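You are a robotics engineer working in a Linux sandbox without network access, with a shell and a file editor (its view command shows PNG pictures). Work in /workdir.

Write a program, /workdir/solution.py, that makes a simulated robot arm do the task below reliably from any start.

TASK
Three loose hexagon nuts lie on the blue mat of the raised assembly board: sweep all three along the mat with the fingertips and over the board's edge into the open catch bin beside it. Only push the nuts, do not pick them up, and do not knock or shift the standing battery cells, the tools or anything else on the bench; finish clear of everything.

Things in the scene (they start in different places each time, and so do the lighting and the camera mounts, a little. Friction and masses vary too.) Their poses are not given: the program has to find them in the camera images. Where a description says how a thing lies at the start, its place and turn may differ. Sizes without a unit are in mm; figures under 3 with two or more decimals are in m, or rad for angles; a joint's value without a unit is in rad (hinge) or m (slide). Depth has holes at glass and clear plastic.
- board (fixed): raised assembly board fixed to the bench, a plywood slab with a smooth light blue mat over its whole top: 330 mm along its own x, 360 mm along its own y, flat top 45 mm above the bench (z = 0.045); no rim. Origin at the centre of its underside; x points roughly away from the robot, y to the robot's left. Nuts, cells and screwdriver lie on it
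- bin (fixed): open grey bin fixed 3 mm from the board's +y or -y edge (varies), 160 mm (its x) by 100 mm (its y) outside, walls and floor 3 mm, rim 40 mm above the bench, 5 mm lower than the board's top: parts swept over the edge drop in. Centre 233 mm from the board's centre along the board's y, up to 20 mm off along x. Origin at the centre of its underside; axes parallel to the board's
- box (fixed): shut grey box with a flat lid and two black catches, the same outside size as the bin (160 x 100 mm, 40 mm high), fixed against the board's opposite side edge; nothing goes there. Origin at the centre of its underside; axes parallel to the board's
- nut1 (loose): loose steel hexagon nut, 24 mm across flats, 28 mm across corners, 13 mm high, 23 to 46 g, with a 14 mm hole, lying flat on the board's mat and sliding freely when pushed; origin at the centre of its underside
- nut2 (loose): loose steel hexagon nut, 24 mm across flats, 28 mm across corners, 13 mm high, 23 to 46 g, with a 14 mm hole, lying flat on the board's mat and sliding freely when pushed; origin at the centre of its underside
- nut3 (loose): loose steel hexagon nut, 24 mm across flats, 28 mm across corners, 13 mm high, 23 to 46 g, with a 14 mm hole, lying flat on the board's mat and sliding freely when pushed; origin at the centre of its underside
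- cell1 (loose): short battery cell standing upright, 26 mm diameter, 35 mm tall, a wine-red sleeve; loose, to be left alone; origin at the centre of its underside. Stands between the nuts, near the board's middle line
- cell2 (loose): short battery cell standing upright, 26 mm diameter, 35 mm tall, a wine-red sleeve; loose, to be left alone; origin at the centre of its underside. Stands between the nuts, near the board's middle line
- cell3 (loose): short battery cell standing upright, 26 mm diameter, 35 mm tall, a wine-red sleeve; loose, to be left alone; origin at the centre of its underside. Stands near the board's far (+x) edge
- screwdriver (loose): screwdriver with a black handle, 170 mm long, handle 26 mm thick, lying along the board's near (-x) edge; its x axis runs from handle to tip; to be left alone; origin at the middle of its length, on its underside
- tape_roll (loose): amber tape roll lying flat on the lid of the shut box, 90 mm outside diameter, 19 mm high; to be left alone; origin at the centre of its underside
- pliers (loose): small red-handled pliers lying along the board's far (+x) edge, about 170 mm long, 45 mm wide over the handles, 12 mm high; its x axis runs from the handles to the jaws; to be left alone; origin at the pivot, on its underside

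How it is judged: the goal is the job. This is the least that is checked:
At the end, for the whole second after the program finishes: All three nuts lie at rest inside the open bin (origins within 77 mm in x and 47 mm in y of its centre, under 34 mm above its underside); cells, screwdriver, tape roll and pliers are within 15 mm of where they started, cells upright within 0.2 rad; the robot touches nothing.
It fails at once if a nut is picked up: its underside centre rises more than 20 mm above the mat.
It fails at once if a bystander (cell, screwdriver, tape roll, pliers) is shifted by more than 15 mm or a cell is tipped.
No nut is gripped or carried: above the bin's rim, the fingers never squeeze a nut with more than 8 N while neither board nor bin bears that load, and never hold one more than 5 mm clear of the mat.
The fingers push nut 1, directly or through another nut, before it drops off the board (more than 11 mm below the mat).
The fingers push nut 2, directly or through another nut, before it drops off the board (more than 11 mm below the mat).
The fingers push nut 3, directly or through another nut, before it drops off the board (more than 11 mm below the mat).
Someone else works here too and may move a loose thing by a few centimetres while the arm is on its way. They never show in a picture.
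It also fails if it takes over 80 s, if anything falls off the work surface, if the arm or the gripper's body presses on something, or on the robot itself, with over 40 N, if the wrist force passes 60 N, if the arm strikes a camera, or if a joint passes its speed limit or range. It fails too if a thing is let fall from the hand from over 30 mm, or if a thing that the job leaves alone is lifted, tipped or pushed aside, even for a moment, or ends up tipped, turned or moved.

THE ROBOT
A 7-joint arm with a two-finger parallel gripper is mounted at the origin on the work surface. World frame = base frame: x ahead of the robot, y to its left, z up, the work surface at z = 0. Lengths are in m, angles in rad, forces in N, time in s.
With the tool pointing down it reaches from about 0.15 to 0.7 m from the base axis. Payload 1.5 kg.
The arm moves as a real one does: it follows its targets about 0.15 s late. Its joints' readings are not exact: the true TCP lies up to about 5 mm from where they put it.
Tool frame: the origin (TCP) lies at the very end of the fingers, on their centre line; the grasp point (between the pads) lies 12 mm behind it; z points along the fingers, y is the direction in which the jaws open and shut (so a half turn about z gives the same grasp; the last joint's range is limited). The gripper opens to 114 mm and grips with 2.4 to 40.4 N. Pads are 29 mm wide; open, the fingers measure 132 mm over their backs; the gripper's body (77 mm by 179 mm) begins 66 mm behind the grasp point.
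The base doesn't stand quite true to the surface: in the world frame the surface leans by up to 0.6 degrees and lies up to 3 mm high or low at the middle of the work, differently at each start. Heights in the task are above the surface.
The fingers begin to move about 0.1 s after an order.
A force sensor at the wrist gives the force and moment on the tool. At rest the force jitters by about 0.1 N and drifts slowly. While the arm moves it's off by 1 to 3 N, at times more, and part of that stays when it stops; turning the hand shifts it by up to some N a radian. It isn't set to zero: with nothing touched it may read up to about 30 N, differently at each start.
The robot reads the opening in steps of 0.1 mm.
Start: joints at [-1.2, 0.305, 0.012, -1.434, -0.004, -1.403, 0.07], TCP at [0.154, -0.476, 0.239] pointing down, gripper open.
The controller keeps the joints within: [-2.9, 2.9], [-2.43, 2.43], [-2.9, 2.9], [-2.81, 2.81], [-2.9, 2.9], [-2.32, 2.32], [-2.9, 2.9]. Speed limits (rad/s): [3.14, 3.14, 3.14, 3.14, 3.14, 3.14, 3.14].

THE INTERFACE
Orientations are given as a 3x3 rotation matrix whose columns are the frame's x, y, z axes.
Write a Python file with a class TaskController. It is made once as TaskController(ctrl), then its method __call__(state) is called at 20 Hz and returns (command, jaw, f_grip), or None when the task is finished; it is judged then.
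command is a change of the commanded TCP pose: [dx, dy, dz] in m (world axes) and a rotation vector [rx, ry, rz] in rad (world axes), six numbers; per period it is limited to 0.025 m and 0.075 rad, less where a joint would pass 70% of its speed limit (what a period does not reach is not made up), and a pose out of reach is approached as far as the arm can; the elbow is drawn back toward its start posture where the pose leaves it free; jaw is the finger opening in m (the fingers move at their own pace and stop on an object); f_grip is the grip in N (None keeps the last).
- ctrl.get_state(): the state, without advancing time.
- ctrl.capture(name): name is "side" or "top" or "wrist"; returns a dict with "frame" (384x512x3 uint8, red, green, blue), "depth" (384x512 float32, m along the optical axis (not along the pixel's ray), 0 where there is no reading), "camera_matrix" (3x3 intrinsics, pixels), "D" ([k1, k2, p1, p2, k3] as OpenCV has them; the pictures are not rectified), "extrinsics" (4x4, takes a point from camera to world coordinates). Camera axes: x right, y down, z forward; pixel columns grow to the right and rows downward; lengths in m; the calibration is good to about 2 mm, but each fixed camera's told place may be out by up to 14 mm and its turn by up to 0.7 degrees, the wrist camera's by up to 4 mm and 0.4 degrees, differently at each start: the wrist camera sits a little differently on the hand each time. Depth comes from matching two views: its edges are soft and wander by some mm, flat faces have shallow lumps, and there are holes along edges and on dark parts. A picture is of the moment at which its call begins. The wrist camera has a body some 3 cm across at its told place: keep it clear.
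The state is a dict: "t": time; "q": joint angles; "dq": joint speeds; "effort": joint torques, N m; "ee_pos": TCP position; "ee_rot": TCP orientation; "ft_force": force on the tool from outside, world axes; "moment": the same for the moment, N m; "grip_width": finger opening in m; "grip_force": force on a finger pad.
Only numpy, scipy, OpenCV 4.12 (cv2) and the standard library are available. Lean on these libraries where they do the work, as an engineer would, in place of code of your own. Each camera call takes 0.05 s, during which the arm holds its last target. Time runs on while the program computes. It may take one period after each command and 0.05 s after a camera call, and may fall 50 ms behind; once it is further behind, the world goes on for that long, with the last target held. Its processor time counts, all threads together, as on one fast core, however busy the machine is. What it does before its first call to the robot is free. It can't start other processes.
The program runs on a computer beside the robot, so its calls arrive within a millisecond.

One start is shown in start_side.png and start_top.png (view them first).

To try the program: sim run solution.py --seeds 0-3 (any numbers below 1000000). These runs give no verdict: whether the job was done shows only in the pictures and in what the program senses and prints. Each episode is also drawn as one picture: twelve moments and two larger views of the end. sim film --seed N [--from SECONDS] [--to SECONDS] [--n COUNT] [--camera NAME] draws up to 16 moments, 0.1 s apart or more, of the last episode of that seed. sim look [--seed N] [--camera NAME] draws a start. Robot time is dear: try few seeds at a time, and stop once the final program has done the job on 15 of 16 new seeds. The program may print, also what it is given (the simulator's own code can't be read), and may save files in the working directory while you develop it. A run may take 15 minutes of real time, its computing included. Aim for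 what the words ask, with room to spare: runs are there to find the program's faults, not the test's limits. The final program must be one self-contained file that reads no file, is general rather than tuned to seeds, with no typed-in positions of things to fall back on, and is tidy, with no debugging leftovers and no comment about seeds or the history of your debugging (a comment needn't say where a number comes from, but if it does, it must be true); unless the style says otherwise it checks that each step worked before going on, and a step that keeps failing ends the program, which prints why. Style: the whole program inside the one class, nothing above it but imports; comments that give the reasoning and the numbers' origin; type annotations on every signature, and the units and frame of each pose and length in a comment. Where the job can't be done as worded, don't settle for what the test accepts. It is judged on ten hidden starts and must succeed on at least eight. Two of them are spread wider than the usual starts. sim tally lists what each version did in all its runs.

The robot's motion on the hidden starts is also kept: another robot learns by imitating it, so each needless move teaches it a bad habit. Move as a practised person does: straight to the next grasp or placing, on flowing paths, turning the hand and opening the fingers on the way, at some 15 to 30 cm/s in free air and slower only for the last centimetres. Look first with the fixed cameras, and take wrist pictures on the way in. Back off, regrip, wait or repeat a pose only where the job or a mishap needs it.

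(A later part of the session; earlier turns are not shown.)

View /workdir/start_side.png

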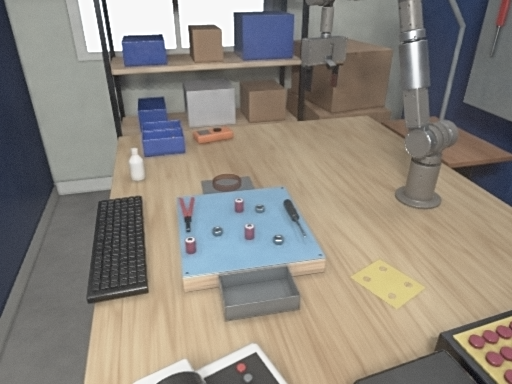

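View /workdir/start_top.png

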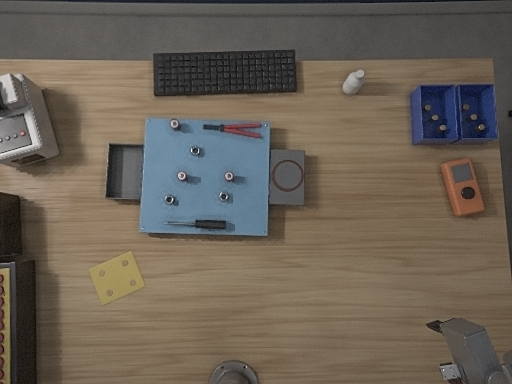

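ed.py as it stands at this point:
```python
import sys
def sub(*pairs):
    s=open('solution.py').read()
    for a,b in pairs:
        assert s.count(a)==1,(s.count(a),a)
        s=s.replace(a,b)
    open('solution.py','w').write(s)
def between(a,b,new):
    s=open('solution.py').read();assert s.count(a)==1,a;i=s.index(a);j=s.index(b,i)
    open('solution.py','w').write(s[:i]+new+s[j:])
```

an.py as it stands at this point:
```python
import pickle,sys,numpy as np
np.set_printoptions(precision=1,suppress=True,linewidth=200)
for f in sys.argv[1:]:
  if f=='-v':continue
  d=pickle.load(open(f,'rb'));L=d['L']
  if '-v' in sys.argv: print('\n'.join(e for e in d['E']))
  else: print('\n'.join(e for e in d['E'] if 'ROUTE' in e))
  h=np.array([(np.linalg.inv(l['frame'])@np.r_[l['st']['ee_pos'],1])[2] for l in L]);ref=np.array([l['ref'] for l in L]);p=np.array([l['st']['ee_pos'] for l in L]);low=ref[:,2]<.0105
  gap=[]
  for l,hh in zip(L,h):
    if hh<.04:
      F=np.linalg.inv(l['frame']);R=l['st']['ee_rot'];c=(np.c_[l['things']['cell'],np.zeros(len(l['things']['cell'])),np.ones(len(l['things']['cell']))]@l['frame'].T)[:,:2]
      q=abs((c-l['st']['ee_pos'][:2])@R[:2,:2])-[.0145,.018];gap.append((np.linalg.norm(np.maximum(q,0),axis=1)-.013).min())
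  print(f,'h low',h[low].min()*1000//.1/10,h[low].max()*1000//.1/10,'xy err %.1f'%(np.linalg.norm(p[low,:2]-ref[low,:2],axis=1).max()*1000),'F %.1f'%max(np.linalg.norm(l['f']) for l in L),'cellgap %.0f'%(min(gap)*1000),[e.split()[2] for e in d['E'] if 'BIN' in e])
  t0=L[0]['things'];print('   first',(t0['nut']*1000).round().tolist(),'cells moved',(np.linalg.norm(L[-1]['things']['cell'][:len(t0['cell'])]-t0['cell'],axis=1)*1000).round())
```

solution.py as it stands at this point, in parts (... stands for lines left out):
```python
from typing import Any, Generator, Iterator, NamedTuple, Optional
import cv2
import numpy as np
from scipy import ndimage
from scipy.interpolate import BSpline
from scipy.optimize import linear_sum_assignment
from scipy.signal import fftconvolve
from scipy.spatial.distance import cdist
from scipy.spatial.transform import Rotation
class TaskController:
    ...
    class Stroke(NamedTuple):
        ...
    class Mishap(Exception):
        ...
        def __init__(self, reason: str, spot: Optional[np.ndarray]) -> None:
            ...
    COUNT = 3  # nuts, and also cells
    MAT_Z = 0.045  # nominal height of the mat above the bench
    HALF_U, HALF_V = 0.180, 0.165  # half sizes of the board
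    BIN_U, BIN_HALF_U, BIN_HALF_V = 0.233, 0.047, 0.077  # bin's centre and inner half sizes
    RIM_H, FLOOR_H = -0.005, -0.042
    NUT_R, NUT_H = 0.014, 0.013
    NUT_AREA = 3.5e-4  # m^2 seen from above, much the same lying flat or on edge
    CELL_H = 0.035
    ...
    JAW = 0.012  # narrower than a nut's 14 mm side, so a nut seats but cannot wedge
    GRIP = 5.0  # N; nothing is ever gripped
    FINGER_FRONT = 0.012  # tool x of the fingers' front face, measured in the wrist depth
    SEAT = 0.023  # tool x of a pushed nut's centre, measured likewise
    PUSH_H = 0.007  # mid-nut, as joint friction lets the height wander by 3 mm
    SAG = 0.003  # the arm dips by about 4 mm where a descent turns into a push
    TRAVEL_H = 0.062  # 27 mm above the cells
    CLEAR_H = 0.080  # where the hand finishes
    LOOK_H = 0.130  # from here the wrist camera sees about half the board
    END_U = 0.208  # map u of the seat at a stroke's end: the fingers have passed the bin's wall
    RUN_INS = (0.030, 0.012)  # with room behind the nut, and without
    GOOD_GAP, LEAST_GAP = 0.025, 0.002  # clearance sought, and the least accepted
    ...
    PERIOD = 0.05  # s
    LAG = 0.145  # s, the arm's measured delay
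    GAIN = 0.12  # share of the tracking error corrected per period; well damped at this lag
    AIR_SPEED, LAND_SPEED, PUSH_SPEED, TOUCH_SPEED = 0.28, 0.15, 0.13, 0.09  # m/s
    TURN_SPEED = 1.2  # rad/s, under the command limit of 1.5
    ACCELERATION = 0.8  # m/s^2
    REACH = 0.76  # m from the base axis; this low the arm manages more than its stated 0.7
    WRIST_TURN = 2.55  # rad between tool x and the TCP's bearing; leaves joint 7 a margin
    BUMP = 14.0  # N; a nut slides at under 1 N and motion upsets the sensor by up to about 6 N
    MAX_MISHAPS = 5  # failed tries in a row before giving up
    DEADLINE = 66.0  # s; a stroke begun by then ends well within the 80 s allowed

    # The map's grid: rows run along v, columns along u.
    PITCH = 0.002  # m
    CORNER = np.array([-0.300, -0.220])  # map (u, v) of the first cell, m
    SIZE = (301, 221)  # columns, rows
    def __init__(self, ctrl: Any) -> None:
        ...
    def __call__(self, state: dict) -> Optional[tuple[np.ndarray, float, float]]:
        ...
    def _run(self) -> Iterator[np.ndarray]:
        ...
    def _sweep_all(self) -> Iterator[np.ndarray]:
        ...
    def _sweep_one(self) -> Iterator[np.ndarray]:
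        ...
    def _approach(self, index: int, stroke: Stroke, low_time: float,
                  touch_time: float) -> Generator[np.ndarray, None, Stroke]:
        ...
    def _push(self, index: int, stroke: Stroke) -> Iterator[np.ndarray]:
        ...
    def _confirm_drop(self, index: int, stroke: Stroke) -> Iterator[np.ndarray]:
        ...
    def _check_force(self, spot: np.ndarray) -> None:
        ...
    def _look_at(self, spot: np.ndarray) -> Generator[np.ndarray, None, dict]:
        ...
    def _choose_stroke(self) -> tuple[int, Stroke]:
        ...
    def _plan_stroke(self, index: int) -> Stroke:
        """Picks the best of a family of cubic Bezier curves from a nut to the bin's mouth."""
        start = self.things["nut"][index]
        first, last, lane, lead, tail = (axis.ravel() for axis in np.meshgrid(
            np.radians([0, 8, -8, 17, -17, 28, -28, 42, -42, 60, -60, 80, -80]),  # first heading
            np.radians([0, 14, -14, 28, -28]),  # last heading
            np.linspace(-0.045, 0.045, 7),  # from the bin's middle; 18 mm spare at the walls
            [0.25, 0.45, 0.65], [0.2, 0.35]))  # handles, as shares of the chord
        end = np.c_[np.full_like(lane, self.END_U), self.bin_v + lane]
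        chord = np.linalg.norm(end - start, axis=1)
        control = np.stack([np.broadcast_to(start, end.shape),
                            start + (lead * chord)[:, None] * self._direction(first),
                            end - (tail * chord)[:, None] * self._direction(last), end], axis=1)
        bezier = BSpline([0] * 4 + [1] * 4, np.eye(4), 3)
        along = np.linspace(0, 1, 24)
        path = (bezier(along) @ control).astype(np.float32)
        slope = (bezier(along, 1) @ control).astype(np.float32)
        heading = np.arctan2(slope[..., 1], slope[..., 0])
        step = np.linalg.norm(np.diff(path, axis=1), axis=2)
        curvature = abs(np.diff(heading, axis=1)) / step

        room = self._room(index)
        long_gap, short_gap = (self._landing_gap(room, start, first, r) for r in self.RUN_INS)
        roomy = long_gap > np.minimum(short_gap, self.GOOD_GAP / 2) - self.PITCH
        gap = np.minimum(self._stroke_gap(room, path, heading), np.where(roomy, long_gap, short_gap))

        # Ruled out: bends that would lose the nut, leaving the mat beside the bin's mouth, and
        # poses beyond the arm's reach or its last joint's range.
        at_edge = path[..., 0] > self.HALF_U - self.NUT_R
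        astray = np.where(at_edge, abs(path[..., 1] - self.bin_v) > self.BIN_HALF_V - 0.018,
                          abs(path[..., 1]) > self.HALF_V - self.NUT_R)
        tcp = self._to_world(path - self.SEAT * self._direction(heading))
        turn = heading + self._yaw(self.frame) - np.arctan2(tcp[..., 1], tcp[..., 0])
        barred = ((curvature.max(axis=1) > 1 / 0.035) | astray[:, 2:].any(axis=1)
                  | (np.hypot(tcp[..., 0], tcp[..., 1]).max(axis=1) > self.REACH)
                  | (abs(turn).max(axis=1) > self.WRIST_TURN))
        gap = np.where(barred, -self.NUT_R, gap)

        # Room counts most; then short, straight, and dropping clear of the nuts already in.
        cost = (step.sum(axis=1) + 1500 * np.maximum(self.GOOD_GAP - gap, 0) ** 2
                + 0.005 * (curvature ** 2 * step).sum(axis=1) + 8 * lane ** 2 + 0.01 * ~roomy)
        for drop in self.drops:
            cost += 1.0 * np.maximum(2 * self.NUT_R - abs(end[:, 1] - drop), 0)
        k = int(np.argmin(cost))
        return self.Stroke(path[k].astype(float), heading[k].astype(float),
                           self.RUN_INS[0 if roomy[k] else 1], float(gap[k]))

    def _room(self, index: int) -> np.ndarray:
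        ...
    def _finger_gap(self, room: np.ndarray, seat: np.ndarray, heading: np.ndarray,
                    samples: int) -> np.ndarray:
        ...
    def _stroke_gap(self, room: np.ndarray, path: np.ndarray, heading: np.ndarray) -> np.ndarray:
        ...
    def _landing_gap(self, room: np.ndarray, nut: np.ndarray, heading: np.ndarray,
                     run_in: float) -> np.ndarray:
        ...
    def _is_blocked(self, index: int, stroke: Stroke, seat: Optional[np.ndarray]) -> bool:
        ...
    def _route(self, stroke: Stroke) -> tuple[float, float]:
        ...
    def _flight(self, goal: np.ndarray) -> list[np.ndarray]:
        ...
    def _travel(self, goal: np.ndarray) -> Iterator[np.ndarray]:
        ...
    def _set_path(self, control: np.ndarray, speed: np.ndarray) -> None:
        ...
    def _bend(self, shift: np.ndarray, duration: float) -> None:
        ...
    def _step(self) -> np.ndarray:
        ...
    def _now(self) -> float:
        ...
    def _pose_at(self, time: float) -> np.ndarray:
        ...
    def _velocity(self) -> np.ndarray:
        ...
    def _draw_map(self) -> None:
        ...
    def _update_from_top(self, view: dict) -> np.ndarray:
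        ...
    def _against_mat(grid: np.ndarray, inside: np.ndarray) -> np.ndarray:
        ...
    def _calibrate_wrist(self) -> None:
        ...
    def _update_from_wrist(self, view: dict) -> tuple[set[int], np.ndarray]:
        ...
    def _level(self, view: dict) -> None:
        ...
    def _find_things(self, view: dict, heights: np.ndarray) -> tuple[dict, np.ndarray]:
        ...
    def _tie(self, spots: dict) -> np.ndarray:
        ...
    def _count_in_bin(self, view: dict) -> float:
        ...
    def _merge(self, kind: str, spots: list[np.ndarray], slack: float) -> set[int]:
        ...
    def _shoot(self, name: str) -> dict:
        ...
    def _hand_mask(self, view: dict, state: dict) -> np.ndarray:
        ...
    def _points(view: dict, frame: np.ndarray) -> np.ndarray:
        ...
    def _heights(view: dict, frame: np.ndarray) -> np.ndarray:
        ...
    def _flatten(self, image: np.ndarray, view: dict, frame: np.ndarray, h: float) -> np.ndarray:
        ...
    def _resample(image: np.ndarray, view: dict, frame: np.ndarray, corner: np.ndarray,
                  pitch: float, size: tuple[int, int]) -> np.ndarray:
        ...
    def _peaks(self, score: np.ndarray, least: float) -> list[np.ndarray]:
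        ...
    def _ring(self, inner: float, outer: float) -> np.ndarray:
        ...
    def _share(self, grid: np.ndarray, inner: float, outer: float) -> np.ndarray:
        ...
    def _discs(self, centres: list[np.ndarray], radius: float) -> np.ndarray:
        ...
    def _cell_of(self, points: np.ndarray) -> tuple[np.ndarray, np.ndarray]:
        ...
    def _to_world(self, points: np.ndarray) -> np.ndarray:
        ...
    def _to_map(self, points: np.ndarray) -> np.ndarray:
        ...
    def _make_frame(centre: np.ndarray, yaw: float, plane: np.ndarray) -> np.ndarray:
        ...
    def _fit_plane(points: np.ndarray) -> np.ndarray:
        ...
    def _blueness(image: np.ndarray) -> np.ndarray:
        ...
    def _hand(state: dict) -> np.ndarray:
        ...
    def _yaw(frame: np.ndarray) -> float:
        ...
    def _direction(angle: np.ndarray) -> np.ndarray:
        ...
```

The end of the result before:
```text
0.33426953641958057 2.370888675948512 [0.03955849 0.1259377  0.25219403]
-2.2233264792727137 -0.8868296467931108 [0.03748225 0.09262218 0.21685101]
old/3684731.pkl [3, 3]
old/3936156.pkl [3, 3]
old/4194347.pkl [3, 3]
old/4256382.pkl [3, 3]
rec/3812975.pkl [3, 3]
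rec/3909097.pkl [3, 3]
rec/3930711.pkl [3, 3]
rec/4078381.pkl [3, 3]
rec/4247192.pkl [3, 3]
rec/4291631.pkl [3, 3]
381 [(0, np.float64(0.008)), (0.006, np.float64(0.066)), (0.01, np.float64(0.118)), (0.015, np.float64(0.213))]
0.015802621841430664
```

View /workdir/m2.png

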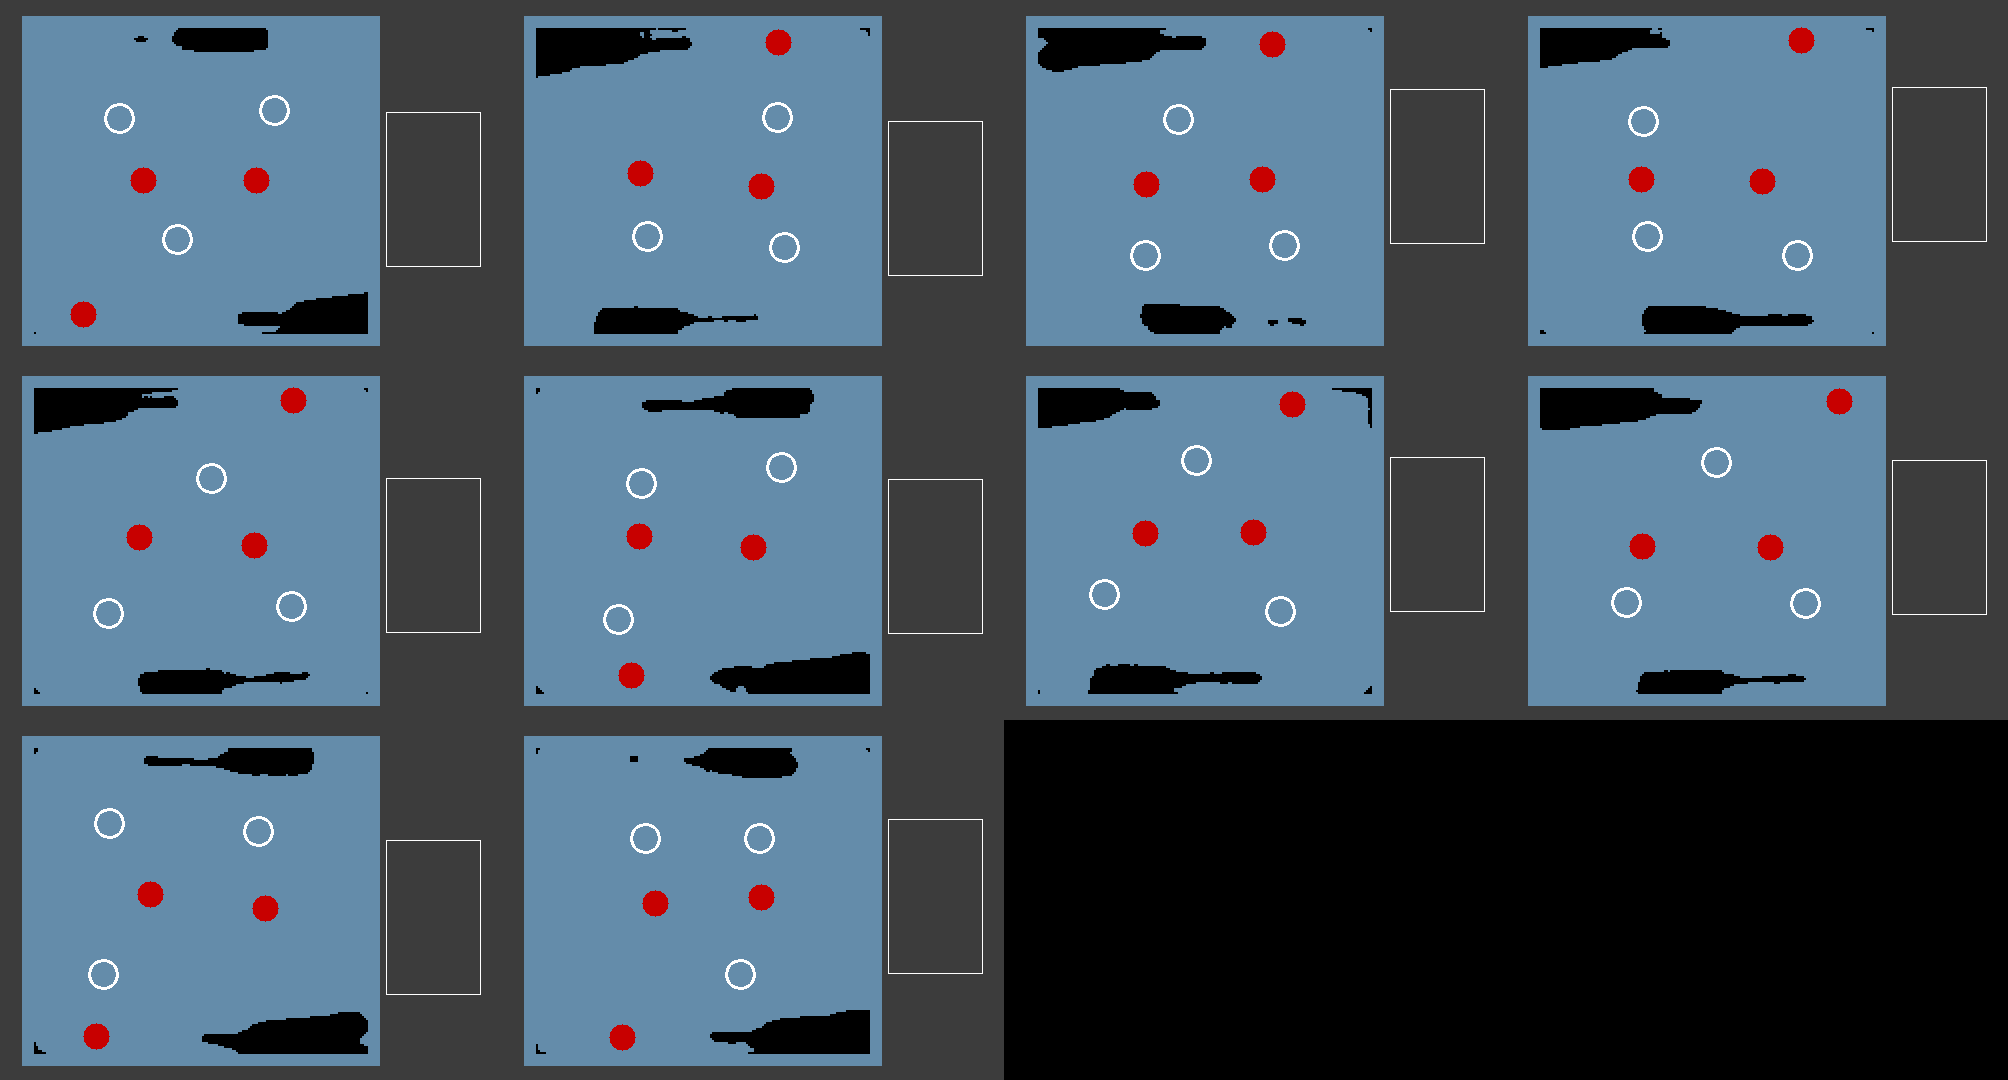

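```bash
cd /workdir; python3 - <<'E'
from ed import *
sub(("    WRIST_TURN = 2.55  # rad between tool x and the TCP's bearing; leaves joint 7 a margin","    WRIST_TURN = (-2.55, 2.8)  # rad from the TCP's bearing to tool x; keeps joint 7 within 2.8"),
("                  | (abs(turn).max(axis=1) > self.WRIST_TURN))","                  | (turn.min(axis=1) < self.WRIST_TURN[0]) | (turn.max(axis=1) > self.WRIST_TURN[1]))"))
E
sh mk.sh
cat dev.py - > devA.py <<'E'

_C=TaskController
class TaskController(_C):
    # every nut "moves" once: the map holds a false place until the hand is close
    def _draw_map(s):
        s.lie=[];super()._draw_map();r=np.random.default_rng(int(abs(s.frame[0,3])*1e6));a0=r.uniform(0,7)
        for i,n in enumerate(s.things['nut']):
            for k in range(50):
                f=n+r.uniform(.025,.04)*s._direction(a0+2.1*i+.3*k)
                if s._room(i)[s._cell_of(f)]>.03:break
            s.lie.append([n.copy(),f,r.uniform(.07,.15)]);print('lie',n.round(3),(f-n).round(3),round(s.lie[-1][2],3))
        s._lie()
    def _lie(s):
        p=s.ctrl.get_state()['ee_pos'];out=set()
        for L in list(s.lie):
            real,f,D=L
            i=int(np.argmin([min(np.linalg.norm(n-real),np.linalg.norm(n-f)) for n in s.things['nut']]))
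            s.things['nut'][i]=f.copy();out.add(i);s.tools&=~s._discs([real],.03)
            if getattr(s,'tgt',None)==i and np.linalg.norm(p-np.r_[s._to_world(f),.05])<D: s.lie=[x for x in s.lie if x is not L];s.E.append('%.2f MOVED'%s._now())
        return out
    def _choose_stroke(s):
        r=super()._choose_stroke();s.tgt=r[0];return r
    def _update_from_wrist(s,v):
        f,vis=super()._update_from_wrist(v);o=s._lie()
        return (f-o)|{i for i in o if s.ties and vis[s._cell_of(s.things['nut'][i])]},vis
    def _update_from_top(s,v):
        s.tgt=None;r=super()._update_from_top(v);s._lie();return r
E
cat dev.py - > devB.py <<'E'

_C=TaskController
class TaskController(_C):
    def _sweep_all(s):
        nuts=s.things['nut'];cells=np.array(s.things['cell'])
        i=int(np.argmin([n[0] for n in nuts]));old=nuts[i].copy();c=cells[np.argmin(np.linalg.norm(cells-old,axis=1))]
        goal=c+.038*(old-c)/np.linalg.norm(old-c)
        d=goal-old;k=s.Stroke(np.linspace(old,goal,8),np.full(8,np.arctan2(d[1],d[0])),.012,-1)
        print('shove',old.round(3),goal.round(3),'cell',c.round(3))
        a,b=s._route(k);k=yield from s._approach(i,k,a,b);yield from s._push(i,k)
        yaw=s._yaw(s.frame);yield from s._travel(np.r_[s._to_world(np.array([.17,0])),.062,yaw]);nuts[i]=old
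        yield from super()._sweep_all()
E
mv rec/* old/; sim run devA.py --seeds 20-22 | grep -v "drawn\|printed"; python3 an.py rec/*.pkl;  mkdir -p A B; mv rec/* A/; sim run devB.py --seeds 23-24 | grep -v "printed";python3 an.py rec/*.pkl; mv rec/* B/
```

```text
seed 20: stopped at 16.50 s: the program stopped with an error, or used up its computing time (16.5 s)
  peaks (forces smoothed over 0.04 s; joint_speed as a share of its limit): {'wrist_N': 2.06, 'joint_speed': 0.27}
    Traceback (most recent call last):
      File "/workdir/devA.py", line 876, in __call__
        pickle.dump(dict(L=s.L,P=s.P,E=s.E,tools=s.tools,bin_v=s.bin_v,mount=s.mount),open(name,'wb'))
        ~~~~~~~~~~~^^^^^^^^^^^^^^^^^^^^^^^^^^^^^^^^^^^^^^^^^^^^^^^^^^^^^^^^^^^^^^^^^^^^^^^^^^^^^^^^^^^
    OSError: [Errno 27] File too large
    lie [ 0.013 -0.072] [ 0.009 -0.032] 0.111
    lie [0.07 0.08] [0.031 0.007] 0.118
    lie [-0.094  0.078] [-0.021  0.023] 0.077
    Planning again at 3.1 s: the nut has been moved.
    Planning again at 7.5 s: the nut has been moved.
    Planning again at 12.8 s: the nut has been moved.
    Done: all three nuts were swept into the bin.
    rec/4087527.pkl mount [-0.0013 -0.0002  0.0022] bin_v 0.007 tie [ 0.     0.011 -0.003]
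seed 21: ran (17.51 s, 0.06 s of it while the program computed)
  peaks (forces smoothed over 0.04 s; joint_speed as a share of its limit): {'wrist_N': 1.9, 'joint_speed': 0.29}
    lie [0.098 0.075] [0.006 0.029] 0.085
    lie [-0.057  0.075] [-0.028 -0.009] 0.074
    lie [-0.011 -0.072] [ 0.02  -0.018] 0.079
    Planning again at 3.7 s: the nut has been moved.
    Planning again at 4.0 s: the nut has been moved.
    Planning again at 8.5 s: the nut has been moved.
    Planning again at 13.1 s: the nut has been moved.
    Done: all three nuts were swept into the bin.
    rec/4258106.pkl mount [-0.0025 -0.0005  0.0015] bin_v -0.003 tie [-0.012 -0.01  -0.013]
seed 22: stopped at 18.60 s: the program stopped with an error, or used up its computing time (18.6 s)
  peaks (forces smoothed over 0.04 s; joint_speed as a share of its limit): {'wrist_N': 17.28, 'joint_speed': 0.23}
    Traceback (most recent call last):
      File "/workdir/devA.py", line 876, in __call__
        pickle.dump(dict(L=s.L,P=s.P,E=s.E,tools=s.tools,bin_v=s.bin_v,mount=s.mount),open(name,'wb'))
        ~~~~~~~~~~~^^^^^^^^^^^^^^^^^^^^^^^^^^^^^^^^^^^^^^^^^^^^^^^^^^^^^^^^^^^^^^^^^^^^^^^^^^^^^^^^^^^
    OSError: [Errno 27] File too large
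    lie [-0.087 -0.06 ] [ 0.016 -0.024] 0.093
    lie [0.068 0.078] [0.033 0.007] 0.071
    lie [-0.09   0.072] [-0.024  0.014] 0.126
    Planning again at 3.5 s: the fingers bumped into something.
    Planning again at 8.4 s: the nut has been moved.
    Planning again at 13.9 s: the nut has been moved.
    Done: all three nuts were swept into the bin.
    rec/3874164.pkl mount [-0.0002 -0.0007 -0.0007] bin_v 0.006 tie [ 0.002  0.005 -0.003]
3 run
seed 23: ran (19.5 s)
  peaks (forces smoothed over 0.04 s; joint_speed as a share of its limit): {'wrist_N': 1.35, 'joint_speed': 0.34}
    shove [-0.082 -0.064] [-0.074 -0.032] cell [-0.064  0.004]
    Done: all three nuts were swept into the bin.
    rec/4007304.pkl mount [-0.0003 -0.0007  0.0039] bin_v 0.009 tie [-0.005  0.012  0.002]
seed 24: ran (20.2 s)
  peaks (forces smoothed over 0.04 s; joint_speed as a share of its limit): {'wrist_N': 1.98, 'joint_speed': 0.28}
    shove [-0.069 -0.072] [-0.067 -0.038] cell [-0.065  0.   ]
    Done: all three nuts were swept into the bin.
    rec/3941780.pkl mount [-0.0043  0.003  -0.001 ] bin_v 0.006 tie [ 0.007 -0.014  0.004]
seed 23 drawn, picture: /workdir/pics/film_21_23.png
seed 24 drawn, picture: /workdir/pics/film_21_24.png
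2 run
0.10 ROUTE from [-0.069 -0.072] to [-0.067 -0.038] head [87. 87.] [ 0.012 -1.   ] low/touch/end 3.38 3.57 3.92
5.95 ROUTE from [ 0.059 -0.078] to [ 0.208 -0.024] head [ 8. 28.] [0.03  0.024] low/touch/end 7.21 7.51 8.83
9.05 ROUTE from [-0.045  0.07 ] to [0.208 0.021] head [ -0. -14.] [0.03  0.025] low/touch/end 10.86 11.16 13.26
13.50 ROUTE from [-0.07  -0.036] to [ 0.208 -0.009] head [ 0. 14.] [0.03  0.009] low/touch/end 15.36 15.66 17.92
rec/3941780.pkl h low 3.0 14.1 xy err 5.1 F 3.7 cellgap 8 ['1.21', '2.87', '3.26']
   first [[59.0, -78.0], [-69.0, -72.0], [-43.0, 66.0]] cells moved [3. 3. 1.]
0.10 ROUTE from [-0.082 -0.064] to [-0.074 -0.032] head [75. 75.] [ 0.012 -1.   ] low/touch/end 3.51 3.71 4.05
5.90 ROUTE from [ 0.085 -0.07 ] to [ 0.208 -0.021] head [ 8. 28.] [0.03  0.026] low/touch/end 7.03 7.33 8.46
8.70 ROUTE from [-0.012  0.074] to [0.208 0.024] head [ -8. -14.] [0.03  0.034] low/touch/end 10.40 10.71 12.54
12.75 ROUTE from [-0.075 -0.032] to [ 0.208 -0.036] head [-8.  0.] [0.03 0.01] low/touch/end 14.61 14.92 17.22
rec/4007304.pkl h low 4.9 12.1 xy err 4.9 F 4.6 cellgap 8 ['1.10', '2.70', '2.86']
   first [[-82.0, -64.0], [-8.0, 71.0], [85.0, -69.0]] cells moved [3. 2. 2.]
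Traceback (most recent call last):
  File "/workdir/an.py", line 5, in <module>
    d=pickle.load(open(f,'rb'));L=d['L']
_pickle.UnpicklingError: pickle data was truncated
```

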